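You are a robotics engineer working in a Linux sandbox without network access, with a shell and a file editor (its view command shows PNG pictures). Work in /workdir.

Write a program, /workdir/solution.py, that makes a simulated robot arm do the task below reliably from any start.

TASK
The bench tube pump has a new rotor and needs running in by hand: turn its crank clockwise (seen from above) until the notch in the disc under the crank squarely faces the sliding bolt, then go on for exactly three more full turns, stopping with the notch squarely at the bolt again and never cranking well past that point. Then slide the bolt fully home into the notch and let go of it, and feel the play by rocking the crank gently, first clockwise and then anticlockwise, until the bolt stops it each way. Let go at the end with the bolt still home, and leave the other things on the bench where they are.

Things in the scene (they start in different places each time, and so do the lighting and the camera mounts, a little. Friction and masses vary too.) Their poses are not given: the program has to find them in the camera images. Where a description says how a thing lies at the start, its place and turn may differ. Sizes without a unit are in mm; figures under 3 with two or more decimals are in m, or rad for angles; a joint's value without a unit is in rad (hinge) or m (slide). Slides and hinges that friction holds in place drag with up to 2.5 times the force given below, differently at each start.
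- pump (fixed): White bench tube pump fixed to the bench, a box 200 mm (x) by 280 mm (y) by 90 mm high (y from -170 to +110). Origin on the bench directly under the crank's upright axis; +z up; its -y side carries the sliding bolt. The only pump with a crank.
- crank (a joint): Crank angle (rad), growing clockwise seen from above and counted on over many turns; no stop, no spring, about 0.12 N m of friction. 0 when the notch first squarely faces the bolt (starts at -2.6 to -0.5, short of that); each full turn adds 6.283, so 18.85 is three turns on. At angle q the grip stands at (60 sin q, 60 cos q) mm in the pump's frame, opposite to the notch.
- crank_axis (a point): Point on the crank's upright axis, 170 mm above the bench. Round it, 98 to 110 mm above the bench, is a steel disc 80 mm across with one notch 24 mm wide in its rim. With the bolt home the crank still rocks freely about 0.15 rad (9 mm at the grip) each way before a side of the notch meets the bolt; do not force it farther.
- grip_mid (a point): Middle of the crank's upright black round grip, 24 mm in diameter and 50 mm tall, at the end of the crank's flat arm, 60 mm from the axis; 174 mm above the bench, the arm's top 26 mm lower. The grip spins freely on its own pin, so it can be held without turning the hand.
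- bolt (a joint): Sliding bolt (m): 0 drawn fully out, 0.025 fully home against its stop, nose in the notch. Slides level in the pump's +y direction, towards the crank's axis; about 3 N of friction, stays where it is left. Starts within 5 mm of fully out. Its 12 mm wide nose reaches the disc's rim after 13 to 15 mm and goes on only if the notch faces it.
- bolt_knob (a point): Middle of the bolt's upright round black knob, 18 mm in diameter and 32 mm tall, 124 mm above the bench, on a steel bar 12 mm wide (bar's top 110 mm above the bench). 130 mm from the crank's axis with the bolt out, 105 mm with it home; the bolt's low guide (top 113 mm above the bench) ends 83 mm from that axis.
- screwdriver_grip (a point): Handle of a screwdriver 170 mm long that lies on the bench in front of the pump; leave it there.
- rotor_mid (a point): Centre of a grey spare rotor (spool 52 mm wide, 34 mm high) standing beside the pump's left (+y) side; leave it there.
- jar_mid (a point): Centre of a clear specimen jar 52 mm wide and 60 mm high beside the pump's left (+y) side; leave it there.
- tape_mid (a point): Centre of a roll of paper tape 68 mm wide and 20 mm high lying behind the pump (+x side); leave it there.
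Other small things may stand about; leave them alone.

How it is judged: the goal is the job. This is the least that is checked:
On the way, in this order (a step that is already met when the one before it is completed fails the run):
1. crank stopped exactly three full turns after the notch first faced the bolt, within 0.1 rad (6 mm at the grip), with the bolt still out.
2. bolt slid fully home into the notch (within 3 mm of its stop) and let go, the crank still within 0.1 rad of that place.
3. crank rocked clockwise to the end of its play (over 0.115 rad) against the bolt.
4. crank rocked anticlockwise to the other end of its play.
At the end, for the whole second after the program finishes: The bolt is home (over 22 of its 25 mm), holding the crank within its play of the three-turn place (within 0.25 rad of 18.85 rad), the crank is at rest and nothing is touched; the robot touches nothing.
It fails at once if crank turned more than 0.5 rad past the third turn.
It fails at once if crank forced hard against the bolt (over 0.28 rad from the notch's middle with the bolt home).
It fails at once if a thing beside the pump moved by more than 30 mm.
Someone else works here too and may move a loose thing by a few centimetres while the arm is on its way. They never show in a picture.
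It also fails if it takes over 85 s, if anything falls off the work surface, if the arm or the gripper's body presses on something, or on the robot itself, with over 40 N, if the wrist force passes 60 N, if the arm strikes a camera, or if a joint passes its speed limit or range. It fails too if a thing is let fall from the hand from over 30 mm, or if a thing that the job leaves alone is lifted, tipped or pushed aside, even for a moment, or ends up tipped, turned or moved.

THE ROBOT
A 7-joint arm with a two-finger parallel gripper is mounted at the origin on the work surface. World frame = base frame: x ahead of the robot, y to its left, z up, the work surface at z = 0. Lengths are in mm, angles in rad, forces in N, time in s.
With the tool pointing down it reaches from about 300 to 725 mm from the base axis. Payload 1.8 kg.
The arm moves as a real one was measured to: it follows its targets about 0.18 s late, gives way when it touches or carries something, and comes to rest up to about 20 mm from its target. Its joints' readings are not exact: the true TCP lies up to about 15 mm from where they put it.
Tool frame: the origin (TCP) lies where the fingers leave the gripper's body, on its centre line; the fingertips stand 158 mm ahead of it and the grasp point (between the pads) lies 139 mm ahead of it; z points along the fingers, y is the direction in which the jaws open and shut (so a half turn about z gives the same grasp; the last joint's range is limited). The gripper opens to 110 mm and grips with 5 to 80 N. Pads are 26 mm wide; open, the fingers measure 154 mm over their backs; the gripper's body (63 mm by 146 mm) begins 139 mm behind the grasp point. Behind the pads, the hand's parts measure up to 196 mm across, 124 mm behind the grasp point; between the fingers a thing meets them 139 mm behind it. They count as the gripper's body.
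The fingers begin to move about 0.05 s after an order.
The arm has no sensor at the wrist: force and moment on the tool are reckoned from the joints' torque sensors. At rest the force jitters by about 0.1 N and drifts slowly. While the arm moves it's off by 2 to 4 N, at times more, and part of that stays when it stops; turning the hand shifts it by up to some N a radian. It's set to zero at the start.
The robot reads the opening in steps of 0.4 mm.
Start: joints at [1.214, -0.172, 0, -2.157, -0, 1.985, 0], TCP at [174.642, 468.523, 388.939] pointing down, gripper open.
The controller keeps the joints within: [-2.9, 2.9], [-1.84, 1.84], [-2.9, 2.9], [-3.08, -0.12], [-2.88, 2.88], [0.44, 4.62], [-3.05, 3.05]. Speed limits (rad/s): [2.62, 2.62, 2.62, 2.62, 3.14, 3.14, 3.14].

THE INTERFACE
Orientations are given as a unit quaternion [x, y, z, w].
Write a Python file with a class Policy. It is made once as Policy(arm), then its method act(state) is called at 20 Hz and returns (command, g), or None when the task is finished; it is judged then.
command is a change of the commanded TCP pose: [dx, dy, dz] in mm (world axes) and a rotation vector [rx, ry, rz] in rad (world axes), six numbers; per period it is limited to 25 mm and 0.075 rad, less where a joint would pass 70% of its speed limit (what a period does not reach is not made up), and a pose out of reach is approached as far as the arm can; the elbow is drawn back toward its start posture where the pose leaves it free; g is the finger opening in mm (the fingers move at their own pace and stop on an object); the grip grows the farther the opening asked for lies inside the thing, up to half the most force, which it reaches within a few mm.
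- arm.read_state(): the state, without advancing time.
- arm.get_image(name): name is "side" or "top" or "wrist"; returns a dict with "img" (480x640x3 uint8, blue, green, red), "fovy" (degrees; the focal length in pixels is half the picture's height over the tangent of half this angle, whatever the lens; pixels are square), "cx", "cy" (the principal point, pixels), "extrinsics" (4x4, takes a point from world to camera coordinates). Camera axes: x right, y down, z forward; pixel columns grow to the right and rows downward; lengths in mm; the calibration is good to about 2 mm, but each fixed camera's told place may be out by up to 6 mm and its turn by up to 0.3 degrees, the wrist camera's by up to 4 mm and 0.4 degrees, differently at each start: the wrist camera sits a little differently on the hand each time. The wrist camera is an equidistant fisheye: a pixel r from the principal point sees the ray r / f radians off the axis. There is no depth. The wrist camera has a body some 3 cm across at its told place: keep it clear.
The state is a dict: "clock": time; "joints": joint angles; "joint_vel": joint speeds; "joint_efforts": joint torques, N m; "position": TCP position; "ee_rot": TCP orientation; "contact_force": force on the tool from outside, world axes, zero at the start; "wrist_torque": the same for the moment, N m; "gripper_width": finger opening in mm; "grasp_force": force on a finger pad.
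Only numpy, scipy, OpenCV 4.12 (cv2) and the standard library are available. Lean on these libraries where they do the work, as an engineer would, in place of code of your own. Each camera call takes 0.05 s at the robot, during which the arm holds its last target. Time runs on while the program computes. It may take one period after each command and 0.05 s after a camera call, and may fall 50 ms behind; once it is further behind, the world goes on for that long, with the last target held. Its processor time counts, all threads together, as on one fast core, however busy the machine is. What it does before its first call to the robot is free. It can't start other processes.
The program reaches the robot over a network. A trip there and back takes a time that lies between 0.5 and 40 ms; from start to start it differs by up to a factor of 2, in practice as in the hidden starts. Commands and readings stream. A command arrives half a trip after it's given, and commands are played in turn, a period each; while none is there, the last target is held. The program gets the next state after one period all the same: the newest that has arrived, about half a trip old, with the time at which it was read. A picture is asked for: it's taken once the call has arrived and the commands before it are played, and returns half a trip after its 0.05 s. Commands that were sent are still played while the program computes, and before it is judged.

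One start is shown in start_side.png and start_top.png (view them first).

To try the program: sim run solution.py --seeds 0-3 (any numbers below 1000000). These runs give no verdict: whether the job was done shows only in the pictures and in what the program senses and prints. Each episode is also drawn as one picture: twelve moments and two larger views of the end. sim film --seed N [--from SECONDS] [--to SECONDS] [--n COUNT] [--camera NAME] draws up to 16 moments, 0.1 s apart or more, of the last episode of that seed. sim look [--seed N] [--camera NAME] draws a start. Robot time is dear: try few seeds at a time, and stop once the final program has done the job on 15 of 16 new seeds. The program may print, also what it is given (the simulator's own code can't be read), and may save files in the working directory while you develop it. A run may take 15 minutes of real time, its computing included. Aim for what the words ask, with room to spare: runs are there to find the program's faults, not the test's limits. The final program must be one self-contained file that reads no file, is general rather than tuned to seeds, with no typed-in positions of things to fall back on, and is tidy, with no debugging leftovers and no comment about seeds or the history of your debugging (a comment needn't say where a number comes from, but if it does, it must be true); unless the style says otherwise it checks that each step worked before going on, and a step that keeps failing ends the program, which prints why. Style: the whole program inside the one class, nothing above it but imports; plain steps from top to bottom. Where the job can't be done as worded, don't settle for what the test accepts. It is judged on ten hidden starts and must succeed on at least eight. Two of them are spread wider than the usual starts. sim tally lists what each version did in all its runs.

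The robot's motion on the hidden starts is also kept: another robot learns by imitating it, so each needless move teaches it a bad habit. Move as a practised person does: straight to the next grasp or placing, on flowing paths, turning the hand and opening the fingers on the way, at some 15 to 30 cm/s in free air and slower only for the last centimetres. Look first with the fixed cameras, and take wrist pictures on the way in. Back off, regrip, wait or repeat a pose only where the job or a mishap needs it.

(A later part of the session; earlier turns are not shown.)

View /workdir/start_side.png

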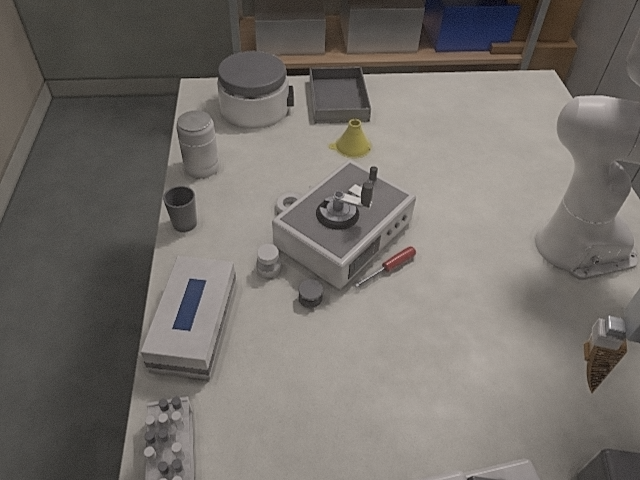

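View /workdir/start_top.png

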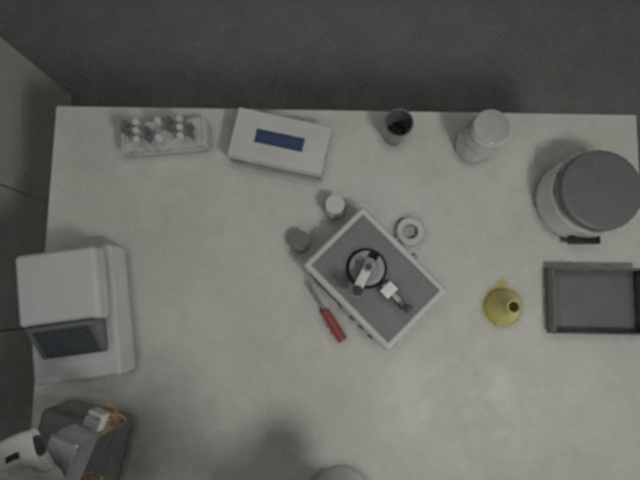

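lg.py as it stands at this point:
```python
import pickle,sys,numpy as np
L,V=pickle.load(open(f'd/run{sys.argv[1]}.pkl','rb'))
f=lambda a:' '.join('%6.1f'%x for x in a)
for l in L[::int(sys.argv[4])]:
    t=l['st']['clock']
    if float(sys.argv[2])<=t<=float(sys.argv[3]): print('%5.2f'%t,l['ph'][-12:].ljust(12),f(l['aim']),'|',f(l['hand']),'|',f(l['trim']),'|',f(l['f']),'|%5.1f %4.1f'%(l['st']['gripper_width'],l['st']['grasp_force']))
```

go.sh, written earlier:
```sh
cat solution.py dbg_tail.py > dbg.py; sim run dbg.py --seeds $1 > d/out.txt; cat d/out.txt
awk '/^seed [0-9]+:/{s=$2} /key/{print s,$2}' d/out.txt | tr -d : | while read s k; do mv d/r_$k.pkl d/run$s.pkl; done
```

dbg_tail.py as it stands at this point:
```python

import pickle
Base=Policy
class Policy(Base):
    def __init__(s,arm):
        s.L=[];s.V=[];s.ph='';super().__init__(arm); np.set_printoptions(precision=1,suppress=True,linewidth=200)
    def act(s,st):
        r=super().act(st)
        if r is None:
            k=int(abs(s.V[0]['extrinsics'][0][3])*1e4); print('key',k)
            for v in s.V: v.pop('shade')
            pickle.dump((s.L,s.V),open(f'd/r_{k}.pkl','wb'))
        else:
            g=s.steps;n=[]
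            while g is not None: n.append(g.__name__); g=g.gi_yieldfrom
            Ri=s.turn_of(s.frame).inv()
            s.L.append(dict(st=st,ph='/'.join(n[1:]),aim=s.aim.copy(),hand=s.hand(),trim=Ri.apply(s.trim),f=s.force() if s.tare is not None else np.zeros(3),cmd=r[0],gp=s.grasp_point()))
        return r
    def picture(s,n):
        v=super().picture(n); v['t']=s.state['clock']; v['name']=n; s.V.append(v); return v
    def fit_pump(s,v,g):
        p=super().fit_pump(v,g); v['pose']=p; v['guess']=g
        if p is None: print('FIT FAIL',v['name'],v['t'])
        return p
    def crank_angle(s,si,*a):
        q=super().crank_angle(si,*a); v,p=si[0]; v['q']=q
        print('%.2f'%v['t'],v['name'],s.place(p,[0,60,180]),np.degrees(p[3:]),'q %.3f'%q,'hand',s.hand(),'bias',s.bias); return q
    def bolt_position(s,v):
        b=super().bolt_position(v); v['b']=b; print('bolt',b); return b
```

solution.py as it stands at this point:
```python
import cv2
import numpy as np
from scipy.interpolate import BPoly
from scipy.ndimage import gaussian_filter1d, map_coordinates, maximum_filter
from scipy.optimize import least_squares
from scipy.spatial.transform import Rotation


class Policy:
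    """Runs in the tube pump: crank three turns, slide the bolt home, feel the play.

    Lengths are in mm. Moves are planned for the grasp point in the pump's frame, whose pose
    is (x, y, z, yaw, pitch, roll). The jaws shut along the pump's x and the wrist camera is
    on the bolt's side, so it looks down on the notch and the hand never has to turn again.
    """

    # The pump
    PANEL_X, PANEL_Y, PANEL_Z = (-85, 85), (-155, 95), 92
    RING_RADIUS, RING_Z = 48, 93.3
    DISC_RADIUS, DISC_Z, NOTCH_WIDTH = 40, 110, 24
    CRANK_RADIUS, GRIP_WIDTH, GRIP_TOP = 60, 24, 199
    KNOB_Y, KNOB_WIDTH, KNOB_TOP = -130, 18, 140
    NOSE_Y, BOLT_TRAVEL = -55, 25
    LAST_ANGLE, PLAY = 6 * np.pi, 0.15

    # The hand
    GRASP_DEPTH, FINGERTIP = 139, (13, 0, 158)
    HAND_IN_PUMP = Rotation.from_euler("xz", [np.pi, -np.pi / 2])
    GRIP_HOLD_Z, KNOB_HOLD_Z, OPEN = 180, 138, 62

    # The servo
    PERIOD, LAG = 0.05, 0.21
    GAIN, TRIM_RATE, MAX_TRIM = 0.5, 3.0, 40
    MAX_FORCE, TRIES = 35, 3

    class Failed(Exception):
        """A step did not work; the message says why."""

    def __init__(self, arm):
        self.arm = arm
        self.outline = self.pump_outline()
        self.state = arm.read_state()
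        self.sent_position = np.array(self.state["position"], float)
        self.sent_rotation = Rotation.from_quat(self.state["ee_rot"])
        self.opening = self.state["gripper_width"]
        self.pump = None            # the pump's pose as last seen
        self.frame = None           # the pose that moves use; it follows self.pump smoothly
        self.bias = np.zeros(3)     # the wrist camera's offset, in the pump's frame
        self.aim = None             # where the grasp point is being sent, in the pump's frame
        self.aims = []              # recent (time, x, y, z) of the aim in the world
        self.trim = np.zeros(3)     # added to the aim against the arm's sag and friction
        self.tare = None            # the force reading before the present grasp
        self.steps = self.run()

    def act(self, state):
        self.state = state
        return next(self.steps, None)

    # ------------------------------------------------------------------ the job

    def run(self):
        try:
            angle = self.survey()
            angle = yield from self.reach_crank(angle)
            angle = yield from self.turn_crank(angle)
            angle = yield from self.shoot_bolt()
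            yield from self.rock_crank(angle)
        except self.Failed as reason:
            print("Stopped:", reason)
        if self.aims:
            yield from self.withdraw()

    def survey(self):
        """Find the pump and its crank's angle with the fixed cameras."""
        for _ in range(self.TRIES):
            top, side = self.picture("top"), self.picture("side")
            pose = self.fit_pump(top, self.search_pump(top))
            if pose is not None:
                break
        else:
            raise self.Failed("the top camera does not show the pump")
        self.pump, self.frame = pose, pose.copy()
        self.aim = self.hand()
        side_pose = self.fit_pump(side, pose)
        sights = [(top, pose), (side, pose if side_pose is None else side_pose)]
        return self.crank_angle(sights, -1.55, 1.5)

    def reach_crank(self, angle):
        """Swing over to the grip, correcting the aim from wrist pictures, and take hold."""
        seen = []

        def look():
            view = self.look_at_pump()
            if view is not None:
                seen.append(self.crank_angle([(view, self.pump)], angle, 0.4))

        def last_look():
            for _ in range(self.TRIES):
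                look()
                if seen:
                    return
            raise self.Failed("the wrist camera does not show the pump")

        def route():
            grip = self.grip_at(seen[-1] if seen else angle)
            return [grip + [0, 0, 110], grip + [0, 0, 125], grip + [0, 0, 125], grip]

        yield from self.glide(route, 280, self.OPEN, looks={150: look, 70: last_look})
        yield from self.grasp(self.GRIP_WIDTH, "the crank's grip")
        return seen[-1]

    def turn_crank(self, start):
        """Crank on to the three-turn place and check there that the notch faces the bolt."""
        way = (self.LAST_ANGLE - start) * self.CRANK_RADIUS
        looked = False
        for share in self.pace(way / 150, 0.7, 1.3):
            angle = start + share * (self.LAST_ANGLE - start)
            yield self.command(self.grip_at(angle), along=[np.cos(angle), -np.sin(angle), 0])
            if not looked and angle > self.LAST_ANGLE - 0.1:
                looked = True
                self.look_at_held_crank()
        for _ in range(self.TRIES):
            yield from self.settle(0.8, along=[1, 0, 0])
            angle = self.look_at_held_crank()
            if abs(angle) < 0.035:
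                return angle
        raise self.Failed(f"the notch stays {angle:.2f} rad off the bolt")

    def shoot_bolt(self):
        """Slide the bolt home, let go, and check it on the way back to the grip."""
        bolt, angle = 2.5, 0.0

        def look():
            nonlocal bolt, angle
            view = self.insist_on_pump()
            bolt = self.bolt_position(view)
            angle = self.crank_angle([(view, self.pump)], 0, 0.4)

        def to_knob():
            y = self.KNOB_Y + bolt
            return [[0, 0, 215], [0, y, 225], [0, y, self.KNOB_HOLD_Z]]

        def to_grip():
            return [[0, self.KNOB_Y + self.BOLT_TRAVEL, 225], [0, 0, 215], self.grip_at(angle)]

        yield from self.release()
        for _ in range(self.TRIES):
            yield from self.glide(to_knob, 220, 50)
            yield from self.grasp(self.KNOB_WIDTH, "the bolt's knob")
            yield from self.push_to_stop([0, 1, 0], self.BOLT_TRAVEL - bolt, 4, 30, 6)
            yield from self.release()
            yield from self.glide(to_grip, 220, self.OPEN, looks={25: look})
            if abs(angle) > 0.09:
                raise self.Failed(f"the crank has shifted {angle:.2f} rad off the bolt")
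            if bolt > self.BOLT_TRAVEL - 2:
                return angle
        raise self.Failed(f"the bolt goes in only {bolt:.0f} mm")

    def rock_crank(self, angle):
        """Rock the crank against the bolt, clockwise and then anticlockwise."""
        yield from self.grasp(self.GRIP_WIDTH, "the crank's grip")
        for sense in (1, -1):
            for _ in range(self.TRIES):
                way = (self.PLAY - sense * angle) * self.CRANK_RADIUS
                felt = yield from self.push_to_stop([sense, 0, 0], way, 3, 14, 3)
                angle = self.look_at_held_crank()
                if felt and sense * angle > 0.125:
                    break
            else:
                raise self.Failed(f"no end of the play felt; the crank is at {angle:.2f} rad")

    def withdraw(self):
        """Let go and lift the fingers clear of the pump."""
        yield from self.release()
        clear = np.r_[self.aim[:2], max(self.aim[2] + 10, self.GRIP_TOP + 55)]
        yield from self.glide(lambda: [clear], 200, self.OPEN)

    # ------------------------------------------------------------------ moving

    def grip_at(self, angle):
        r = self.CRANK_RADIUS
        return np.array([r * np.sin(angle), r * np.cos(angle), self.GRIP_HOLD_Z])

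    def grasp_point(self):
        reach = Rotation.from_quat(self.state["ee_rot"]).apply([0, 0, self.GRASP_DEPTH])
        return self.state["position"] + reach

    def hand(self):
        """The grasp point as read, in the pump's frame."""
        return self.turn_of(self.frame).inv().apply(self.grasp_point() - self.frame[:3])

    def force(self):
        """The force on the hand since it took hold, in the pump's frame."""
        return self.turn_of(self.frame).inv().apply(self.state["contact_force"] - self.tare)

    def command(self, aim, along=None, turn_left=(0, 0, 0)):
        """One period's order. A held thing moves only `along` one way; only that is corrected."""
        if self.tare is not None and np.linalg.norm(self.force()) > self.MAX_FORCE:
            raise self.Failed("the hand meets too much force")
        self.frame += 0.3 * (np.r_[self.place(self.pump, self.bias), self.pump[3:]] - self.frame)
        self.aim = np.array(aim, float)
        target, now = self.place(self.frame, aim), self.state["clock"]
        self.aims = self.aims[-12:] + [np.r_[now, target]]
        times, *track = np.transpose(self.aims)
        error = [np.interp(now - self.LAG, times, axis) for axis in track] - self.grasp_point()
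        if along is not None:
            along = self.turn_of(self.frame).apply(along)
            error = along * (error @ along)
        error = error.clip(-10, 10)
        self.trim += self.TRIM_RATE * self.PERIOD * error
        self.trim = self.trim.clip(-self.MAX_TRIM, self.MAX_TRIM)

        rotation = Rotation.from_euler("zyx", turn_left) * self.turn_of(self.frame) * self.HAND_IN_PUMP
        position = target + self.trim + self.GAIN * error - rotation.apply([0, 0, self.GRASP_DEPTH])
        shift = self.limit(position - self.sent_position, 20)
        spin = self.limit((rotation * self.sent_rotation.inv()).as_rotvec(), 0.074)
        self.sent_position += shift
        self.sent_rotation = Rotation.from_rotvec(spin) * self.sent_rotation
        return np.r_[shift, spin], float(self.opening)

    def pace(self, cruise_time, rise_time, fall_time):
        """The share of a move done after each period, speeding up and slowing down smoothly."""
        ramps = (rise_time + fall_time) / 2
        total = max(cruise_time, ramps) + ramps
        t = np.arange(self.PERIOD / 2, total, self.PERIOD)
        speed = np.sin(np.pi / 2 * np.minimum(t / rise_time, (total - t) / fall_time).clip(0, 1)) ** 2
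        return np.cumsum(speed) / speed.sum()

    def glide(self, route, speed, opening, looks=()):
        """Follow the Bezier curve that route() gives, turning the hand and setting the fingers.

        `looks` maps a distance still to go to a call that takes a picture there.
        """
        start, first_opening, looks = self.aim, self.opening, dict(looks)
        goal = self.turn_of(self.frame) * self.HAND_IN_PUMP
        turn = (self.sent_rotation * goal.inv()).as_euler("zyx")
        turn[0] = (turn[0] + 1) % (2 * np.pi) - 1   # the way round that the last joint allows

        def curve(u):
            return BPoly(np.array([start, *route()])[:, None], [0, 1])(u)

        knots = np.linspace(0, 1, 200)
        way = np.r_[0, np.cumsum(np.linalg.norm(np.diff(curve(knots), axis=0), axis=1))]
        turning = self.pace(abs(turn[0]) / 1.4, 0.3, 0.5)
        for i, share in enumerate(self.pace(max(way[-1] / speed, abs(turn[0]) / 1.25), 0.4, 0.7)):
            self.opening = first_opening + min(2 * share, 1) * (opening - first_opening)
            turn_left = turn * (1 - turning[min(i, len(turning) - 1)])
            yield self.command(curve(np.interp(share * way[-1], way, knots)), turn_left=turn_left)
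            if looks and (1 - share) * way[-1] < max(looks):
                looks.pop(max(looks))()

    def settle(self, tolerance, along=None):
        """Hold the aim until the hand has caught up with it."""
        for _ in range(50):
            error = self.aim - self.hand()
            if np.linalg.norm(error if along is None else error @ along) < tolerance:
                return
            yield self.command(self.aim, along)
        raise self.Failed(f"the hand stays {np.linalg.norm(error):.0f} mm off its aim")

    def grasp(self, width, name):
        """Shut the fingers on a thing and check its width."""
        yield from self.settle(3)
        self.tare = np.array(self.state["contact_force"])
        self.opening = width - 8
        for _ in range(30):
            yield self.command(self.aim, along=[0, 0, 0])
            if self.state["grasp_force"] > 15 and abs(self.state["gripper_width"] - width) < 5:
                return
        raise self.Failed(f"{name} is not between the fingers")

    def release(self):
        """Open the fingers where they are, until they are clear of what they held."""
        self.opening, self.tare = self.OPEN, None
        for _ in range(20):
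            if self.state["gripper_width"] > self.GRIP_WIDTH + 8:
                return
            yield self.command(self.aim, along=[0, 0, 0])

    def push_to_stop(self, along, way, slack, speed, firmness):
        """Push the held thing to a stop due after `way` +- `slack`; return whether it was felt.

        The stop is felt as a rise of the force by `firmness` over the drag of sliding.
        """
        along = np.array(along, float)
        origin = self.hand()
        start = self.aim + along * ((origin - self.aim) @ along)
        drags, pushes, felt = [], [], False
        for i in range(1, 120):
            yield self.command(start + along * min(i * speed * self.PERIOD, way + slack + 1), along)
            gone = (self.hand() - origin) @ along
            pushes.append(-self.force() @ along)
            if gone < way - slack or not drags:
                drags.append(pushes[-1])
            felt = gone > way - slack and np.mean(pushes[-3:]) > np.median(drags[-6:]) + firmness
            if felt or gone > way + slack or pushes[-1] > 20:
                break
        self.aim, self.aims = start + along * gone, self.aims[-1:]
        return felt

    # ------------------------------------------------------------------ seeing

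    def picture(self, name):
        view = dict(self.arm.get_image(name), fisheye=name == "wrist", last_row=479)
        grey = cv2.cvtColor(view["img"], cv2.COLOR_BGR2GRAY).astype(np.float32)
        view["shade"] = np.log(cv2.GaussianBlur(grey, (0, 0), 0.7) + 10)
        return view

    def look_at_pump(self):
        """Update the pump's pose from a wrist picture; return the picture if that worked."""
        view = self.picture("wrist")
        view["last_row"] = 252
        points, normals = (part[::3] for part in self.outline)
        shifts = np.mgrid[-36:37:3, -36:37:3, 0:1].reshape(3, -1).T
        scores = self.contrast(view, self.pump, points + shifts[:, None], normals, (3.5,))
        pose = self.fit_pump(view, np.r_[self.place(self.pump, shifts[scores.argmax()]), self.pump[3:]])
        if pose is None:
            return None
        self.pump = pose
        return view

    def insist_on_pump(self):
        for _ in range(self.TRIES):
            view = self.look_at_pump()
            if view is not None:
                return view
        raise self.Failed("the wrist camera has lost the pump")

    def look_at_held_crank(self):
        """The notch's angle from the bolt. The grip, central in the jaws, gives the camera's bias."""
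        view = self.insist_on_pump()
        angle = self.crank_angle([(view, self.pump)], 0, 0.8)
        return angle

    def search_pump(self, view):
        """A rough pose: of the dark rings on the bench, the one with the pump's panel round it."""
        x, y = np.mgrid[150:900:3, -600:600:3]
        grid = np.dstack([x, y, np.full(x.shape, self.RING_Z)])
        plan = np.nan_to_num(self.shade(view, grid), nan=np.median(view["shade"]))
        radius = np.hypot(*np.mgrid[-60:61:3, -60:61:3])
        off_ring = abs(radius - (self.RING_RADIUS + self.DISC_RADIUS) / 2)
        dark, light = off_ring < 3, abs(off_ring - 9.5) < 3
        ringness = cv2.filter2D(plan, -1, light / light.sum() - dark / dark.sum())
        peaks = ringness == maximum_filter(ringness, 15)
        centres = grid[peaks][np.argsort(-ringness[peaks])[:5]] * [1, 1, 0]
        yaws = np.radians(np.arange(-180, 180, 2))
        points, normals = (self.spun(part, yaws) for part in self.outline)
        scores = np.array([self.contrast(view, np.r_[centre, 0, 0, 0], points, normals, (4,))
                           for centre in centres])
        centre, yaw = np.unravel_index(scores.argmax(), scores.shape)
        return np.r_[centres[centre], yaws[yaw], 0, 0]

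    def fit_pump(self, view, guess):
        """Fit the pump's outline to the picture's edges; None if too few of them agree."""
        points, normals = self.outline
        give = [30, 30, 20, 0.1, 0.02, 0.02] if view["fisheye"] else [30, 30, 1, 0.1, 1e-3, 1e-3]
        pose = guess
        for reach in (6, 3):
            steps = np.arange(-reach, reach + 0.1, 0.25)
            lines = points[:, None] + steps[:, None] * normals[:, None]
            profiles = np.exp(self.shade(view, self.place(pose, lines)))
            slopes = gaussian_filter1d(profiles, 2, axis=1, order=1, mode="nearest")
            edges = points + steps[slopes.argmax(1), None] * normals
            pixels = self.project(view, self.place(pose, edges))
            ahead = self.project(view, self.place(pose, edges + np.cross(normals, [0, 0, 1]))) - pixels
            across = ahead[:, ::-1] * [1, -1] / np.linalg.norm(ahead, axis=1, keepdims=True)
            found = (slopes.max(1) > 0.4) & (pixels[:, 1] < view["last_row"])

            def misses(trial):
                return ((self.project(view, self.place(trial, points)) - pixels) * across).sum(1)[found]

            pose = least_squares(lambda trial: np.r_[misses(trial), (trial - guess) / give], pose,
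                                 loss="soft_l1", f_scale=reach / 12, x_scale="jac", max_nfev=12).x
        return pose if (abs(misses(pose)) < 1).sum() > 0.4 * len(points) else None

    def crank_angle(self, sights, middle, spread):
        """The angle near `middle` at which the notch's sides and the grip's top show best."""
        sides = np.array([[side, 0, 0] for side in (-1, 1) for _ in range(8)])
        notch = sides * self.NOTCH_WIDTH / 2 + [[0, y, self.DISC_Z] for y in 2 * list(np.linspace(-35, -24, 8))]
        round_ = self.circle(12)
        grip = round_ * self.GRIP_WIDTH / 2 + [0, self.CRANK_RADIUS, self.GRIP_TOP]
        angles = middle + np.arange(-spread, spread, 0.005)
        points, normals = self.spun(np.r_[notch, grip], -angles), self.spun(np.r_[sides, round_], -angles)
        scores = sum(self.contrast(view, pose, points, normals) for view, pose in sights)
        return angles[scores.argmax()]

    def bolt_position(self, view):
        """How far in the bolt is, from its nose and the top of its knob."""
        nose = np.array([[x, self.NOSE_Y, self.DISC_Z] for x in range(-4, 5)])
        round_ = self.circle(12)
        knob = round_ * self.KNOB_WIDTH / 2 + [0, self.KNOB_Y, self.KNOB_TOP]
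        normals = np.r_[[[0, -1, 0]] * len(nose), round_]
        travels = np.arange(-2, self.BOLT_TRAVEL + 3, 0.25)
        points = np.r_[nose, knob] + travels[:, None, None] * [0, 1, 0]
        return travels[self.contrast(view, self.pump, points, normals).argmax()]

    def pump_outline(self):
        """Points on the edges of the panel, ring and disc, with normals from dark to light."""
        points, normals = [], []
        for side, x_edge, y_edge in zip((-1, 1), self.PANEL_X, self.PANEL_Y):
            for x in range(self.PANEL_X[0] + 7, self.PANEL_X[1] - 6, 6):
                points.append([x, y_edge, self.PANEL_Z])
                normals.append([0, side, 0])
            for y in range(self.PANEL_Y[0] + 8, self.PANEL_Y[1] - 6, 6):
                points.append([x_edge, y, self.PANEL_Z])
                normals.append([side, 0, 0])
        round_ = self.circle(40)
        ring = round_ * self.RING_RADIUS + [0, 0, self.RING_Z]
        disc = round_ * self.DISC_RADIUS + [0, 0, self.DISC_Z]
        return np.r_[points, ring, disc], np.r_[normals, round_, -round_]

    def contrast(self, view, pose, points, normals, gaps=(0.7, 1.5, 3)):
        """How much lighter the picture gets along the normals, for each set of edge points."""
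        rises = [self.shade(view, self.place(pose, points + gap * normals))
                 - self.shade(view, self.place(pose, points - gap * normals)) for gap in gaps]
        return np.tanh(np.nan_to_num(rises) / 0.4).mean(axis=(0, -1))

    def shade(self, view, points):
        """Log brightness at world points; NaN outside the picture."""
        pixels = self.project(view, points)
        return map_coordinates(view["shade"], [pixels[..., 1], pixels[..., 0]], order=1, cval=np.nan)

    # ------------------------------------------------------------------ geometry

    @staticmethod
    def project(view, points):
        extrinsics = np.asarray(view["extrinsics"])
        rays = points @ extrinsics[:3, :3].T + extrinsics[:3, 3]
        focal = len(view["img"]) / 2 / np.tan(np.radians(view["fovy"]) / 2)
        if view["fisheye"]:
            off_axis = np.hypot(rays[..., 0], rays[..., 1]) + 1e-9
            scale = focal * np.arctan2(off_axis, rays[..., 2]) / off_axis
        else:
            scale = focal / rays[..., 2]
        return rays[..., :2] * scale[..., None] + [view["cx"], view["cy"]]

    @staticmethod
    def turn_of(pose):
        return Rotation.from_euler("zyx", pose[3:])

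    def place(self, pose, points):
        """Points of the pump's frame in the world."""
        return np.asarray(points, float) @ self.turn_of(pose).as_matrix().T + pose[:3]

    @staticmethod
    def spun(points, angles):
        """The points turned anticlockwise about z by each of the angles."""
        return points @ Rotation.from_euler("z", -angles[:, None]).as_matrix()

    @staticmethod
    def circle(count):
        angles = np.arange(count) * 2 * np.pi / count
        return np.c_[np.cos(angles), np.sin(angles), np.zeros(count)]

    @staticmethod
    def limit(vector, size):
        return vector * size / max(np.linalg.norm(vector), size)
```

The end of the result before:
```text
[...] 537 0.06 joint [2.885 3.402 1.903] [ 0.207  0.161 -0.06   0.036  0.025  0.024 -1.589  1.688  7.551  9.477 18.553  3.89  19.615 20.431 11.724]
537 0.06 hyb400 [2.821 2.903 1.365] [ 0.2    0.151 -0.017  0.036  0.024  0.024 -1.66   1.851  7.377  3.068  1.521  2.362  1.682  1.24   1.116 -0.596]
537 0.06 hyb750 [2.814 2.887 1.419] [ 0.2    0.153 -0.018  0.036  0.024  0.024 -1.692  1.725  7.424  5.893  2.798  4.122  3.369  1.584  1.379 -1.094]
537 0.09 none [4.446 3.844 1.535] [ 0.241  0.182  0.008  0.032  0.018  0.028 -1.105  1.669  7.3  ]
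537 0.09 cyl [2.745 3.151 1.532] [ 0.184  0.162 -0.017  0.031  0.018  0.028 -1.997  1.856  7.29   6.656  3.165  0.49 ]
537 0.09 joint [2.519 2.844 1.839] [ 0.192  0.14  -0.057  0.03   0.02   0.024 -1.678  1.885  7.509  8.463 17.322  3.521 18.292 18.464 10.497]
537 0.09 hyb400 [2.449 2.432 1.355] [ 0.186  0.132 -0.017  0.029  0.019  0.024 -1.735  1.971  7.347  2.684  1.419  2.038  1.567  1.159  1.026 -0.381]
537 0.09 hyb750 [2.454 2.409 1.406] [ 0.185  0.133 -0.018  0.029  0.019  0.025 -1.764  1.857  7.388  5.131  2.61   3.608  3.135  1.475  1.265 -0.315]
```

```bash
cd /workdir; cat > ed.py <<'E'
s=open('solution.py').read()
a=s.index('    # The hand\n'); b=s.index('    def search_pump')
s=s[:a]+'''    # The hand
    GRASP_DEPTH, FINGERTIP = 139, (13, 0, 158)
    HAND_IN_PUMP = Rotation.from_euler("xz", [np.pi, -np.pi / 2])
    GRIP_HOLD_Z, KNOB_HOLD_Z, OPEN = 182, 138, 62

    # The arm follows its target like a delayed, damped spring with friction
    DELAY, DAMPING, INERTIA = 0.09, 0.17, 0.025     # s, s, s^2
    FRICTION = np.array([5.5, 2.5, 2.0])            # as a lag in mm: outward, sideways, upward
    SMOOTHING, GAIN_P, GAIN_I, GAIN_D = 15, 0.7, 3.5, 0.09
    MAX_FORCE, TRIES = 35, 3

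    class Failed(Exception):
        """A step did not work; the message says why."""

    def __init__(self, arm):
        self.outline = self.pump_outline()
        self.arm, self.state = arm, arm.read_state()
        self.time, self.period = 0.0, 0.05
        self.sent_position = np.array(self.state["position"], float)
        self.sent_rotation = Rotation.from_quat(self.state["ee_rot"])
        self.opening = self.state["gripper_width"]

        self.pump = None                # the pump's pose as last seen
        self.bias = 0.0                 # the wrist camera's error along the jaws
        self.grasp_in_camera = None     # the grasp point in the wrist camera's axes
        self.finger_row = None          # wrist pictures show the fingers from this row down

        self.aim = None                 # where the grasp point is being sent, in the pump's frame
        self.target = self.grasp_point()                        # the same in the world
        self.plan, self.velocity = self.grasp_point(), np.zeros(3)      # the target, smoothed
        self.history = [np.r_[self.time, self.plan]]
        self.error = np.zeros(3)
        self.trim = np.zeros(3)         # integral term in free air
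        self.push = 0.0                 # integral term along the way a held thing moves
        self.tare = None                # the force reading before the present grasp
        self.steps = self.run()

    def act(self, state):
        self.period = float(np.clip(state["clock"] - self.state["clock"], 0.03, 0.15))
        self.time += self.period
        self.state = state
        return next(self.steps, None)

    # ------------------------------------------------------------------ the job

    def run(self):
        try:
            angle = self.survey()
            yield from self.approach(angle)
            angle = yield from self.take_grip(angle)
            bolt = yield from self.turn_crank(angle)
            angle = yield from self.slide_bolt(bolt)
            angle = yield from self.take_grip(angle)
            yield from self.rock_crank(angle)
        except self.Failed as reason:
            print("Stopped:", reason)
        if self.pump is not None:
            yield from self.withdraw()

    def survey(self):
        """Find the pump with the fixed cameras; return the crank's angle."""
        for _ in range(self.TRIES):
            top = self.picture("top")
            self.pump = self.fit_pump(top, self.search_pump(top))
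            if self.pump is not None:
                break
        else:
            raise self.Failed("the top camera does not show the pump")
        self.aim = self.hand()

        wrist = self.picture("wrist")
        tip = self.state["position"] + self.sent_rotation.apply(self.FINGERTIP)
        self.finger_row = int(self.project(wrist, tip)[1])
        self.grasp_in_camera = wrist["extrinsics"] @ np.r_[self.grasp_point(), 1]

        side = self.picture("side")
        side_pose = self.fit_pump(side, self.pump)
        sights = [(top, self.pump), (side, self.pump if side_pose is None else side_pose)]
        return self.crank_angle(sights, -1.7, 1.7)

    def approach(self, angle):
        """Swing over and down to the grip, correcting the aim from wrist pictures on the way."""
        grip = self.grip_at(angle)
        midway = np.r_[(0.4 * self.aim + 0.6 * grip)[:2], grip[2] + 120]
        route = [midway, grip + [0, 0, 160], grip + [0, 0, 100], grip]
        seen = False

        def look():
            nonlocal seen
            seen |= self.look_at_pump() is not None

        def last_chance():
            if not seen:
                self.insist_on_pump()

        yield from self.glide(route, 270, braking=1.4, looks={170: look, 85: look, 55: last_chance})

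    def take_grip(self, angle):
        """Take hold of the grip; after a miss, look from above and come down again."""
        above = self.grip_at(0) + [0, 0, 100]
        for _ in range(self.TRIES):
            if (yield from self.grasp(self.GRIP_WIDTH)):
                return angle
            yield from self.release()
            yield from self.glide([self.aim + [0, 0, 100]] * 2 + [above], 200)
            yield from self.settle(5)
            angle = self.crank_angle([(self.insist_on_pump(), self.pump)], -1.5, 1.9)
            grip = self.grip_at(angle)
            yield from self.glide([grip + [0, 0, 100]] * 2 + [grip], 200)
        raise self.Failed("the fingers keep missing the crank's grip")

    def turn_crank(self, start):
        """Crank on to the three-turn place and check the notch; return the bolt's position."""
        sweep = self.LAST_ANGLE - start
        looked = False
        for share in self.pace(sweep * self.CRANK_RADIUS / 150, 0.7, 1.4):
            angle = start + share * sweep
            x, y, _ = self.hand()
            yield self.command(self.grip_at(angle), along=np.array([y, -x, 0]) / np.hypot(x, y))
            if not self.holds(self.GRIP_WIDTH):
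                raise self.Failed("the grip slipped out of the fingers")
            if np.cos(angle - np.arctan2(x, y)) < 0:
                raise self.Failed("the crank does not follow")
            if not looked and angle > self.LAST_ANGLE - 0.25:
                looked = True
                self.look_at_held_crank()
        for _ in range(self.TRIES):
            yield from self.settle(1, along=[1, 0, 0])
            view, angle = self.look_at_held_crank()
            if abs(angle) < 0.04:
                return self.bolt_position(view)
        raise self.Failed(f"the notch stays {angle:.2f} rad off the bolt")

    def slide_bolt(self, bolt):
        """Slide the bolt home, let go and check it on the way back; return the crank's angle."""
        over_hub, over_home = [0, 0, 215], [0, self.KNOB_Y + self.BOLT_TRAVEL, 225]
        views = []
        yield from self.release()
        for _ in range(self.TRIES):
            y = self.KNOB_Y + bolt
            yield from self.glide([over_hub, [0, y, 225], [0, y, self.KNOB_HOLD_Z]], 200)
            if (yield from self.grasp(self.KNOB_WIDTH)):
                yield from self.push_to_stop([0, 1, 0], self.BOLT_TRAVEL - bolt, speed=30, firmness=5)
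            yield from self.release()
            yield from self.glide([over_home, over_hub, self.grip_at(0)], 200,
                                  looks={12: lambda: views.append(self.insist_on_pump())})
            bolt = self.bolt_position(views[-1])
            angle = self.crank_angle([(views[-1], self.pump)], 0, 0.4)
            if abs(angle) > 0.1:
                raise self.Failed(f"the crank has shifted {angle:.2f} rad off the bolt")
            if bolt > self.BOLT_TRAVEL - 2:
                return angle
        raise self.Failed(f"the bolt goes in only {bolt:.0f} mm")

    def rock_crank(self, angle):
        """Rock the crank against the bolt, clockwise and then anticlockwise."""
        for sense in (1, -1):
            for _ in range(self.TRIES):
                way = (self.PLAY - sense * angle) * self.CRANK_RADIUS
                felt = yield from self.push_to_stop([sense, 0, 0], way, speed=18, firmness=2.5)
                angle = self.crank_angle([(self.insist_on_pump(), self.pump)], 0, 0.4)
                if sense * angle > self.PLAY + 0.07:
                    raise self.Failed("the bolt does not stop the crank")
                if felt and sense * angle > self.PLAY - 0.025:
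                    break
            else:
                raise self.Failed(f"no end of the play felt; the crank is at {angle:.2f} rad")

    def withdraw(self):
        """Let go and lift the fingers clear of the pump."""
        yield from self.release()
        yield from self.glide([self.aim + [0, 0, 70]], 200)

    # ------------------------------------------------------------------ handling

    def glide(self, route, speed, braking=0.8, looks=()):
        """Follow a Bezier curve through free air, turning the hand square to the pump on the way.

        `looks` maps a distance still to go to a call that takes a picture there.
        """
        looks = dict(looks)
        curve, knots = BPoly(np.array([self.aim, *route])[:, None], [0, 1]), np.linspace(0, 1, 200)
        way = np.r_[0, np.cumsum(np.linalg.norm(np.diff(curve(knots), axis=0), axis=1))]
        turn = (self.sent_rotation * (self.turn_of(self.pump) * self.HAND_IN_PUMP).inv()).as_euler("zyx")
        turn[0] = (turn[0] + 1) % (2 * np.pi) - 1       # the way round that the last joint allows
        for share in self.pace(max(way[-1] / speed, abs(turn[0]) / 1.25), 0.5, braking):
            aim = curve(np.interp(share * way[-1], way, knots))
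            yield self.command(aim, turn_left=turn * max(1 - share / 0.92, 0))
            if looks and (1 - share) * way[-1] < max(looks):
                looks.pop(max(looks))()

    def settle(self, tolerance, along=None):
        """Hold the aim until the hand has caught up with it."""
        for _ in range(40):
            yield self.command(self.aim, along)
            gap = self.aim - self.hand()
            if np.linalg.norm(gap if along is None else gap @ along) < tolerance:
                return

    def grasp(self, width):
        """Shut the fingers; return whether they hold a thing of that width."""
        yield from self.settle(3)
        self.tare = np.array(self.state["contact_force"])
        self.opening = width - 9
        for _ in range(20):
            free = self.state["gripper_width"] > width + 20
            yield self.command(self.aim, along=None if free else [0, 0, 0])
            if self.holds(width):
                return True
        return False

    def release(self):
        """Stop pushing, then open the fingers until they are clear of what they held."""
        self.tare = None
        self.relax()
        for _ in range(2):
            yield self.command(self.aim, along=[0, 0, 0])
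        self.opening = self.OPEN
        for _ in range(20):
            yield self.command(self.aim, along=[0, 0, 0])
            if self.state["gripper_width"] > self.GRIP_WIDTH + 4:
                return

    def push_to_stop(self, along, way, speed, firmness):
        """Push the held thing to a stop due after `way`; return whether the stop was felt.

        It is felt when the hand stalls and the force rises by `firmness` over the sliding drag.
        """
        along = np.array(along, float)
        self.relax()
        start, ahead, track, forces, drags = self.aim, 0, [0], [], [0]
        for _ in range(120):
            ahead = min(ahead + speed * self.period, track[-1] + 0.35 * speed)
            yield self.command(start + ahead * along, along)
            track.append((self.hand() - start) @ along)
            forces.append(-self.force() @ along)
            if track[-1] < way - 2.5:
                drags.append(forces[-1])
            elif len(track) > 4 and track[-1] - track[-4] < 0.6:
                if np.mean(forces[-2:]) > np.median(drags[-5:]) + firmness:
                    return True
            if track[-1] > way + 5 or forces[-1] > 20:
                break
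        return False

    # ------------------------------------------------------------------ servo

    def pace(self, cruise_time, rise_time, fall_time):
        """Yield the share of a move that is due, speeding up and slowing down smoothly."""
        ramps = (rise_time + fall_time) / 2
        shrink = min(np.sqrt(cruise_time / ramps), 1)
        total = max(cruise_time, shrink * ramps) + shrink * ramps
        times = np.linspace(0, total, 400)
        ramp = np.minimum(times / rise_time, (total - times) / fall_time) / shrink
        shares = np.cumsum(np.sin(np.pi / 2 * ramp.clip(0, 1)) ** 2)
        start = self.time - self.period
        while self.time - start < total:
            yield np.interp(self.time - start, times, shares / shares[-1])
        yield 1.0

    def command(self, aim, along=None, turn_left=(0, 0, 0)):
        """One period's order. A held thing moves only `along` one way; only that is corrected."""
        if self.tare is not None and np.linalg.norm(self.force()) > self.MAX_FORCE:
            raise self.Failed("the hand meets too much force")
        self.aim = np.array(aim, float)
        point = self.feed_forward(self.place(self.pump, self.aim + [self.bias, 0, 0])) + self.feedback(along)
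        rotation = Rotation.from_euler("zyx", turn_left) * self.turn_of(self.pump) * self.HAND_IN_PUMP
        shift = self.limit(point - rotation.apply([0, 0, self.GRASP_DEPTH]) - self.sent_position, 22)
        spin = self.limit((rotation * self.sent_rotation.inv()).as_rotvec(), 0.074)
        self.sent_position += shift
        self.sent_rotation = Rotation.from_rotvec(spin) * self.sent_rotation
        return np.r_[shift, spin], float(self.opening)

    def feed_forward(self, target):
        """Move the smoothed plan toward the target; return the order that makes the arm follow it."""
        tick = self.period / 10
        for goal in np.linspace(self.target, target, 11)[1:]:
            acceleration = self.SMOOTHING * (self.SMOOTHING * (goal - self.plan) - 2 * self.velocity)
            self.velocity = self.velocity + tick * acceleration
            self.plan = self.plan + tick * self.velocity
        self.target = target
        self.history = self.history[-6:] + [np.r_[self.time, self.plan]]
        bearing = Rotation.from_euler("z", np.arctan2(self.plan[1], self.plan[0]))
        friction = bearing.apply(self.FRICTION * np.tanh(bearing.inv().apply(self.velocity) / 12))
        return self.plan + self.DAMPING * self.velocity + self.INERTIA * acceleration + friction

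    def feedback(self, along):
        """PID correction of the grasp point's departure from the plan."""
        times, *track = np.transpose(self.history)
        error = [np.interp(self.time - self.DELAY, times, axis) for axis in track] - self.grasp_point()
        error = self.limit(error, 15)
        prompt = self.GAIN_P * error + self.GAIN_D * (error - self.error) / self.period
        self.error = error
        if along is None:
            self.trim = self.limit(self.trim + self.GAIN_I * self.period * error, 40)
            return self.trim + prompt
        along = self.turn_of(self.pump).apply(along)
        self.push = np.clip(self.push + self.GAIN_I * self.period * error @ along, -45, 45)
        return self.trim + along * (self.push + prompt @ along)

    def relax(self):
        """Drop any push and restart the plan from where the hand is."""
        self.aim, self.push = self.hand(), 0.0
        self.plan = self.target = self.grasp_point()
        self.velocity, self.error = np.zeros(3), np.zeros(3)
        self.history = [np.r_[self.time - self.period, self.plan]]

    # ------------------------------------------------------------------ feeling

    def grasp_point(self):
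        reach = Rotation.from_quat(self.state["ee_rot"]).apply([0, 0, self.GRASP_DEPTH])
        return self.state["position"] + reach

    def hand(self):
        """The grasp point in the pump's frame."""
        return self.in_pump(self.grasp_point()) - [self.bias, 0, 0]

    def force(self):
        """The force on the hand since it took hold, in the pump's axes."""
        return self.turn_of(self.pump).inv().apply(self.state["contact_force"] - self.tare)

    def holds(self, width):
        return self.state["grasp_force"] > 10 and abs(self.state["gripper_width"] - width) < 7

    # ------------------------------------------------------------------ seeing

    def picture(self, name):
        """A camera's picture with its log brightness, cut off above the fingers at the wrist."""
        view = dict(self.arm.get_image(name), fisheye=name == "wrist")
        rows = self.finger_row if view["fisheye"] else None
        grey = cv2.cvtColor(view["img"][:rows], cv2.COLOR_BGR2GRAY).astype(np.float32)
        view["shade"] = np.log(cv2.GaussianBlur(grey, (0, 0), 0.7) + 10)
        return view

    def look_at_pump(self):
        """Update the pump's pose from a wrist picture; return the picture if that worked."""
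        view = self.picture("wrist")
        points, normals = (part[::3] for part in self.outline)
        shifts = np.mgrid[-39:40:3, -39:40:3, 0:1].reshape(3, -1).T
        scores = self.contrast(view, self.pump, points + shifts[:, None], normals, (3.5,))
        pose = self.fit_pump(view, np.r_[self.place(self.pump, shifts[scores.argmax()]), self.pump[3:]])
        if pose is None:
            return None
        self.pump = pose
        return view

    def insist_on_pump(self):
        for _ in range(self.TRIES):
            view = self.look_at_pump()
            if view is not None:
                return view
        raise self.Failed("the wrist camera does not show the pump")

    def look_at_held_crank(self):
        """A picture and the notch's angle. The grip, central in the jaws, gives the camera's bias."""
        view = self.insist_on_pump()
        angle = self.crank_angle([(view, self.pump)], -0.4, 1.0)
        hand = self.in_pump(np.linalg.solve(view["extrinsics"], self.grasp_in_camera)[:3])
        self.bias = (hand - self.grip_at(angle))[0]
        if abs(self.bias) > self.GRIP_WIDTH / 2:
            raise self.Failed("the notch is not opposite the hand")
        return view, angle

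'''+s[b:]
open('solution.py','w').write(s)
E
python3 ed.py; sed -i 's/s.frame/s.pump/; s/trim=Ri.apply(s.trim)/trim=np.r_[Ri.apply(s.trim),s.push,Ri.apply(s.error)]/; s/,s.bias)/,round(s.bias,1))/' dbg_tail.py; sed -i 's/V\[4:\]/V[5:]/' wv.py; bash go.sh 0-1; python3 lg.py 1 0 7 3; python3 lg.py 1 13 30 2
```

```text
seed 0: stopped at 0.08 s: the program stopped with an error, or used up its computing time (0.08 s)
  peaks (forces smoothed over 0.04 s; joint_speed as a share of its limit): {'wrist_N': 0.05, 'joint_speed': 0.0}
  printed:
    Traceback (most recent call last):
      File "/workdir/dbg.py", line 519, in act
        r=super().act(st)
      File "/workdir/dbg.py", line 67, in act
        return next(self.steps, None)
      File "/workdir/dbg.py", line 73, in run
        angle = self.survey()
      File "/workdir/dbg.py", line 89, in survey
        self.pump = self.fit_pump(top, self.search_pump(top))
                    ~~~~~~~~~~~~~^^^^^^^^^^^^^^^^^^^^^^^^^^^^
      File "/workdir/dbg.py", line 533, in fit_pump
        p=super().fit_pump(v,g); v['pose']=p; v['guess']=g
      File "/workdir/dbg.py", line 421, in fit_pump
        found = (slopes.max(1) > 0.4) & (pixels[:, 1] < view["last_row"])
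                                                        ~~~~^^^^^^^^^^^^
    KeyError: 'last_row'
seed 1: stopped at 0.09 s: the program stopped with an error, or used up its computing time (0.09 s)
  peaks (forces smoothed over 0.04 s; joint_speed as a share of its limit): {'wrist_N': 0.05, 'joint_speed': 0.0}
  printed:
    Traceback (most recent call last):
      File "/workdir/dbg.py", line 519, in act
        r=super().act(st)
      File "/workdir/dbg.py", line 67, in act
        return next(self.steps, None)
      File "/workdir/dbg.py", line 73, in run
        angle = self.survey()
      File "/workdir/dbg.py", line 89, in survey
        self.pump = self.fit_pump(top, self.search_pump(top))
                    ~~~~~~~~~~~~~^^^^^^^^^^^^^^^^^^^^^^^^^^^^
      File "/workdir/dbg.py", line 533, in fit_pump
        p=super().fit_pump(v,g); v['pose']=p; v['guess']=g
      File "/workdir/dbg.py", line 421, in fit_pump
        found = (slopes.max(1) > 0.4) & (pixels[:, 1] < view["last_row"])
                                                        ~~~~^^^^^^^^^^^^
    KeyError: 'last_row'
2 run
 0.00 _crank/glide -198.7  528.3  247.0 | -198.7  528.4  247.0 |    0.0   -0.0    0.0 |    0.0    0.0    0.0 |110.4  0.0
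 0.32 _crank/glide -196.2  518.7  247.8 | -198.7  528.4  247.0 |    0.1   -0.2    0.0 |    0.0    0.0    0.0 |110.4  0.0
 0.47 _crank/glide -188.2  487.8  250.2 | -198.2  528.0  247.0 |    0.2   -1.0    0.1 |    0.0    0.0    0.0 |108.9  0.0
 0.62 _crank/glide -177.7  447.4  253.5 | -192.3  519.5  246.0 |    0.8   -5.4    0.9 |    0.0    0.0    0.0 |104.7  0.0
 0.77 _crank/glide -167.2  406.8  256.8 | -177.7  489.0  245.8 |    1.9  -10.6    3.4 |    0.0    0.0    0.0 | 98.7  0.0
 0.92 _crank/glide -156.7  366.3  260.3 | -159.0  438.9  251.9 |   -0.8  -14.4    5.7 |    0.0    0.0    0.0 | 92.6  0.0
 1.07 _crank/glide -146.2  325.8  263.8 | -148.0  387.6  261.9 |   -6.4  -17.1    5.3 |    0.0    0.0    0.0 | 86.6  0.0
 1.22 _crank/glide -135.6  285.3  267.4 | -146.2  343.2  268.2 |   -9.7  -18.0    2.9 |    0.0    0.0    0.0 | 80.5  0.0
 1.37 _crank/glide -125.1  244.8  271.1 | -144.2  301.9  269.1 |   -8.9  -18.3    1.0 |    0.0    0.0    0.0 | 74.5  0.0
 1.52 _crank/glide -114.6  204.3  274.9 | -135.8  260.6  268.8 |   -6.1  -18.3    0.8 |    0.0    0.0    0.0 | 68.0  0.0
 1.67 _crank/glide -104.1  163.8  278.8 | -125.2  218.5  268.9 |   -3.3  -17.6    2.2 |    0.0    0.0    0.0 | 62.7  0.0
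 1.82 _crank/glide  -93.6  123.4  282.7 | -114.5  178.0  272.8 |   -0.4  -16.6    4.4 |    0.0    0.0    0.0 | 62.0  0.0
 1.97 _crank/glide  -83.1   82.9  286.5 | -102.3  139.5  280.8 |    1.9  -16.3    5.2 |    0.0    0.0    0.0 | 62.0  0.0
 2.12 _crank/glide  -72.6   42.3  289.6 |  -89.8  100.5  287.6 |    3.3  -16.8    4.3 |    0.0    0.0    0.0 | 62.0  0.0
 2.36 _crank/glide  -61.7    0.7  288.3 |  -75.1   41.7  288.3 |    4.3  -17.2    3.3 |    0.0    0.0    0.0 | 62.0  0.0
 2.51 _crank/glide  -55.9  -21.2  257.6 |  -69.2   16.8  285.3 |    6.4  -19.5    3.9 |    0.0    0.0    0.0 | 62.0  0.0
 2.75 _crank/glide  -55.9  -21.9  220.4 |  -56.5  -33.5  272.7 |    7.4  -18.5    2.3 |    0.0    0.0    0.0 | 62.0  0.0
 2.90 _crank/glide  -55.8  -21.9  194.6 |  -52.6  -46.5  248.6 |    5.3  -13.0   -2.1 |    0.0    0.0    0.0 | 62.0  0.0
 3.05 _crank/glide  -55.8  -21.9  182.5 |  -48.9  -42.0  215.5 |    2.4   -7.2   -6.5 |    0.0    0.0    0.0 | 62.0  0.0
 3.20 _crank/glide  -55.8  -21.9  180.0 |  -53.9  -32.2  182.8 |    0.5   -1.9   -7.4 |    0.0    0.0    0.0 | 62.0  0.0
 3.35 grasp/settle  -55.8  -21.9  180.0 |  -58.6  -26.3  167.2 |    1.2    0.8   -3.2 |    0.0    0.0    0.0 | 62.0  3.9
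 3.50 grasp/settle  -55.8  -21.9  180.0 |  -56.5  -25.9  171.2 |    1.8    2.8    1.2 |    0.0    0.0    0.0 | 62.0  0.0
 3.65 grasp/settle  -55.8  -21.9  180.0 |  -54.0  -24.1  175.4 |    1.4    4.0    3.8 |    0.0    0.0    0.0 | 62.0  0.0
 3.80 grasp/settle  -55.8  -21.9  180.0 |  -52.5  -23.0  178.5 |    0.0    4.6    4.9 |    0.0    0.0    0.0 | 62.0  0.0
 3.95 grasp/settle  -55.8  -21.9  180.0 |  -52.2  -23.4  179.8 |   -1.6    5.2    5.2 |    0.0    0.0    0.0 | 62.0  0.0
 4.10 grasp/settle  -55.8  -21.9  180.0 |  -52.5  -24.5  180.1 |   -3.2    6.2    5.1 |    0.0    0.0    0.0 | 62.0  0.0
 4.25 grasp/settle  -55.8  -21.9  180.0 |  -52.5  -24.5  180.2 |   -4.6    7.4    5.1 |    0.0    0.0    0.0 | 62.0  0.0
 4.40 grasp/settle  -55.8  -21.9  180.0 |  -52.9  -23.2  180.1 |   -6.0    8.2    5.0 |    0.0    0.0    0.0 | 62.0  0.0
 4.55 _crank/grasp  -55.8  -21.9  180.0 |  -54.3  -21.9  180.0 |   -6.0    8.2    5.0 |    0.4   -0.1    0.1 | 61.6  0.0
 4.70 _crank/grasp  -55.8  -21.9  180.0 |  -58.4  -21.2  179.7 |   -6.0    8.2    5.0 |   -2.1   -0.2    2.5 | 21.9 13.8
 4.85 turn_crank    -56.1  -21.2  180.0 |  -58.4  -21.2  179.8 |   -5.8    7.5    5.0 |    4.1   -1.8   -1.8 | 21.2 40.0
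 5.00 turn_crank    -57.8  -16.1  180.0 |  -58.5  -21.2  179.8 |   -5.6    6.9    5.0 |    4.3   -1.8   -3.4 | 21.2 40.0
 5.15 turn_crank    -59.9   -3.8  180.0 |  -58.5  -21.0  179.8 |   -5.6    7.2    5.0 |    4.6   -3.1   -2.5 | 21.2 40.0
 5.30 turn_crank    -58.1   15.1  180.0 |  -58.4  -20.1  179.8 |   -5.0   10.3    5.0 |    0.8   -6.2    2.2 | 21.2 40.0
 5.45 turn_crank    -48.6   35.1  180.0 |  -60.4  -12.0  179.9 |   -2.5   14.2    5.0 |   -5.1  -10.6    4.8 | 21.2 40.0
 5.60 turn_crank    -32.4   50.5  180.0 |  -61.1    9.3  180.4 |    2.6   17.3    4.9 |   -7.7   -5.3    2.6 | 21.2 40.0
 5.75 turn_crank    -11.6   58.9  180.0 |  -51.2   36.0  180.9 |    8.1   19.4    4.9 |    1.7   -8.9   -1.7 | 21.2 40.0
 5.90 turn_crank     10.7   59.0  180.0 |  -32.1   53.4  181.1 |   12.8   19.3    5.0 |   -3.8   -4.1    1.4 | 21.2 40.0
 6.05 turn_crank     31.6   51.0  180.0 |  -11.1   60.9  181.2 |   16.9   17.4    5.0 |   -3.6   -5.4    2.1 | 21.2 40.0
 6.20 turn_crank     48.1   35.9  180.0 |   10.1   60.4  181.0 |   20.4   13.6    5.0 |   -7.3   -2.0    1.7 | 21.2 40.0
 6.35 turn_crank     57.9   15.8  180.0 |   31.0   51.9  180.7 |   22.4    8.5    5.0 |   -8.2   -2.1    2.0 | 21.2 40.0
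 6.50 turn_crank     59.6   -6.5  180.0 |   47.6   35.9  180.3 |   22.6    3.7    5.0 |   -6.0   -1.0    3.5 | 21.2 40.0
 6.65 turn_crank     53.1  -27.9  180.0 |   56.9   15.2  179.8 |   21.0   -0.5    5.0 |   -5.7    3.7    5.0 | 21.2 40.0
 6.80 turn_crank     39.2  -45.4  180.0 |   58.3   -5.6  179.4 |   18.0   -3.8    5.0 |   -4.2    4.9    4.1 | 21.2 40.0
 6.95 turn_crank     19.8  -56.6  180.0 |   53.6  -23.7  179.1 |   13.3   -6.1    5.0 |   -4.0    8.0    4.8 | 21.2 40.0
13.05 turn_crank    -44.6   40.2  180.0 |  -62.4    4.0  180.3 |   -7.0   18.0    4.1 |    2.6   -6.2   -1.5 | 21.2 40.0
13.15 turn_crank    -35.7   48.2  180.0 |  -58.6   22.6  180.7 |   -5.0   19.6    4.1 |    2.5   -8.3   -1.2 | 21.2 40.0
13.25 turn_crank    -26.8   53.7  180.0 |  -51.2   37.0  180.9 |   -3.3   20.6    4.1 |    7.7   -8.5   -1.8 | 21.2 40.0
13.35 turn_crank    -18.7   57.0  180.0 |  -44.6   44.8  181.0 |   -1.2   21.3    4.1 |    4.7  -11.3   -0.7 | 21.2 40.0
13.45 turn_crank    -12.1   58.8  180.0 |  -38.3   49.8  181.1 |    1.9   22.0    4.1 |    0.5   -8.1    3.5 | 21.2 40.0
13.55 turn_crank     -7.0   59.6  180.0 |  -31.1   54.5  181.2 |    5.3   22.6    4.1 |    0.5   -8.3    1.3 | 21.2 40.0
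13.65 turn_crank     -3.5   59.9  180.0 |  -23.9   56.9  180.7 |    8.6   22.8    4.1 |   -1.5   -8.6    1.3 | 21.2 40.0
13.84 turn_crank     -1.4   60.0  180.0 |  -10.1   59.2  180.1 |   10.4   22.9    4.1 |   -2.4   -7.2    2.7 | 21.2 40.0
13.94 turn_crank     -0.3   60.0  180.0 |   -5.9   59.0  179.8 |   11.4   22.9    4.1 |   -3.7   -7.6    1.6 | 21.2 40.0
14.04 turn_crank     -0.0   60.0  180.0 |   -3.4   58.8  179.7 |   11.9   22.9    4.1 |   -3.7   -8.3    2.8 | 21.2 40.0
14.14 crank/settle   -0.0   60.0  180.0 |   -2.0   58.7  179.6 |   12.3   22.9    4.1 |   -3.8   -8.3    3.0 | 21.2 40.0
14.24 crank/settle   -0.0   60.0  180.0 |   -1.4   58.6  179.6 |   12.7   22.9    4.1 |   -3.3   -8.5    2.8 | 21.2 40.0
14.34 crank/settle   -0.0   60.0  180.0 |   -1.1   58.6  179.6 |   13.1   22.9    4.1 |   -4.2   -8.7    2.7 | 21.2 40.0
14.44 crank/settle   -0.0   60.0  180.0 |   -1.0   58.6  179.5 |   13.4   22.9    4.1 |   -4.4   -8.5    2.3 | 21.2 40.0
14.54 crank/settle   -0.0   60.0  180.0 |   -0.9   58.6  179.5 |   13.6   22.9    4.1 |   -4.3   -8.4    2.3 | 21.2 40.0
14.92 draw/release   -0.0   60.0  180.0 |   -0.3   58.6  179.7 |   13.6   22.9    4.1 |    0.0    0.0    0.0 | 21.2 40.0
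15.02 thdraw/glide   -0.0   60.0  180.1 |    0.5   60.2  180.1 |   13.6   22.8    4.1 |    0.0    0.0    0.0 | 32.9  0.0
15.12 thdraw/glide   -0.0   60.0  182.1 |    4.6   68.6  181.6 |   12.5   21.0    3.8 |    0.0    0.0    0.0 | 57.5  0.0
15.22 thdraw/glide   -0.0   60.0  188.9 |    7.6   75.9  182.3 |   10.9   18.3    3.2 |    0.0    0.0    0.0 | 61.6  0.0
15.32 thdraw/glide   -0.0   60.0  200.2 |    8.0   77.4  182.3 |    9.4   15.7    2.9 |    0.0    0.0    0.0 | 62.0  0.0
15.42 thdraw/glide   -0.0   60.0  213.6 |    8.2   74.1  182.9 |    7.6   13.1    4.0 |    0.0    0.0    0.0 | 62.0  0.0
15.52 thdraw/glide   -0.0   60.0  226.4 |    9.1   69.6  186.3 |    5.2   10.7    6.8 |    0.0    0.0    0.0 | 62.0  0.0
15.62 thdraw/glide   -0.0   60.0  237.3 |    8.8   65.6  195.7 |    2.5    8.8    9.8 |    0.0    0.0    0.0 | 62.0  0.0
15.72 thdraw/glide   -0.0   60.0  245.5 |    7.6   62.6  211.7 |    0.1    7.8   12.8 |    0.0    0.0    0.0 | 62.0  0.0
15.82 thdraw/glide   -0.0   60.0  250.7 |    5.6   60.6  230.6 |   -1.7    7.5   15.1 |    0.0    0.0    0.0 | 62.0  0.0
15.92 thdraw/glide   -0.0   60.0  253.3 |    3.1   60.0  247.9 |   -2.8    7.5   14.8 |    0.0    0.0    0.0 | 62.0  0.0
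16.02 thdraw/glide   -0.0   60.0  254.0 |    0.9   60.2  260.6 |   -3.2    7.4   12.3 |    0.0    0.0    0.0 | 62.0  0.0
```

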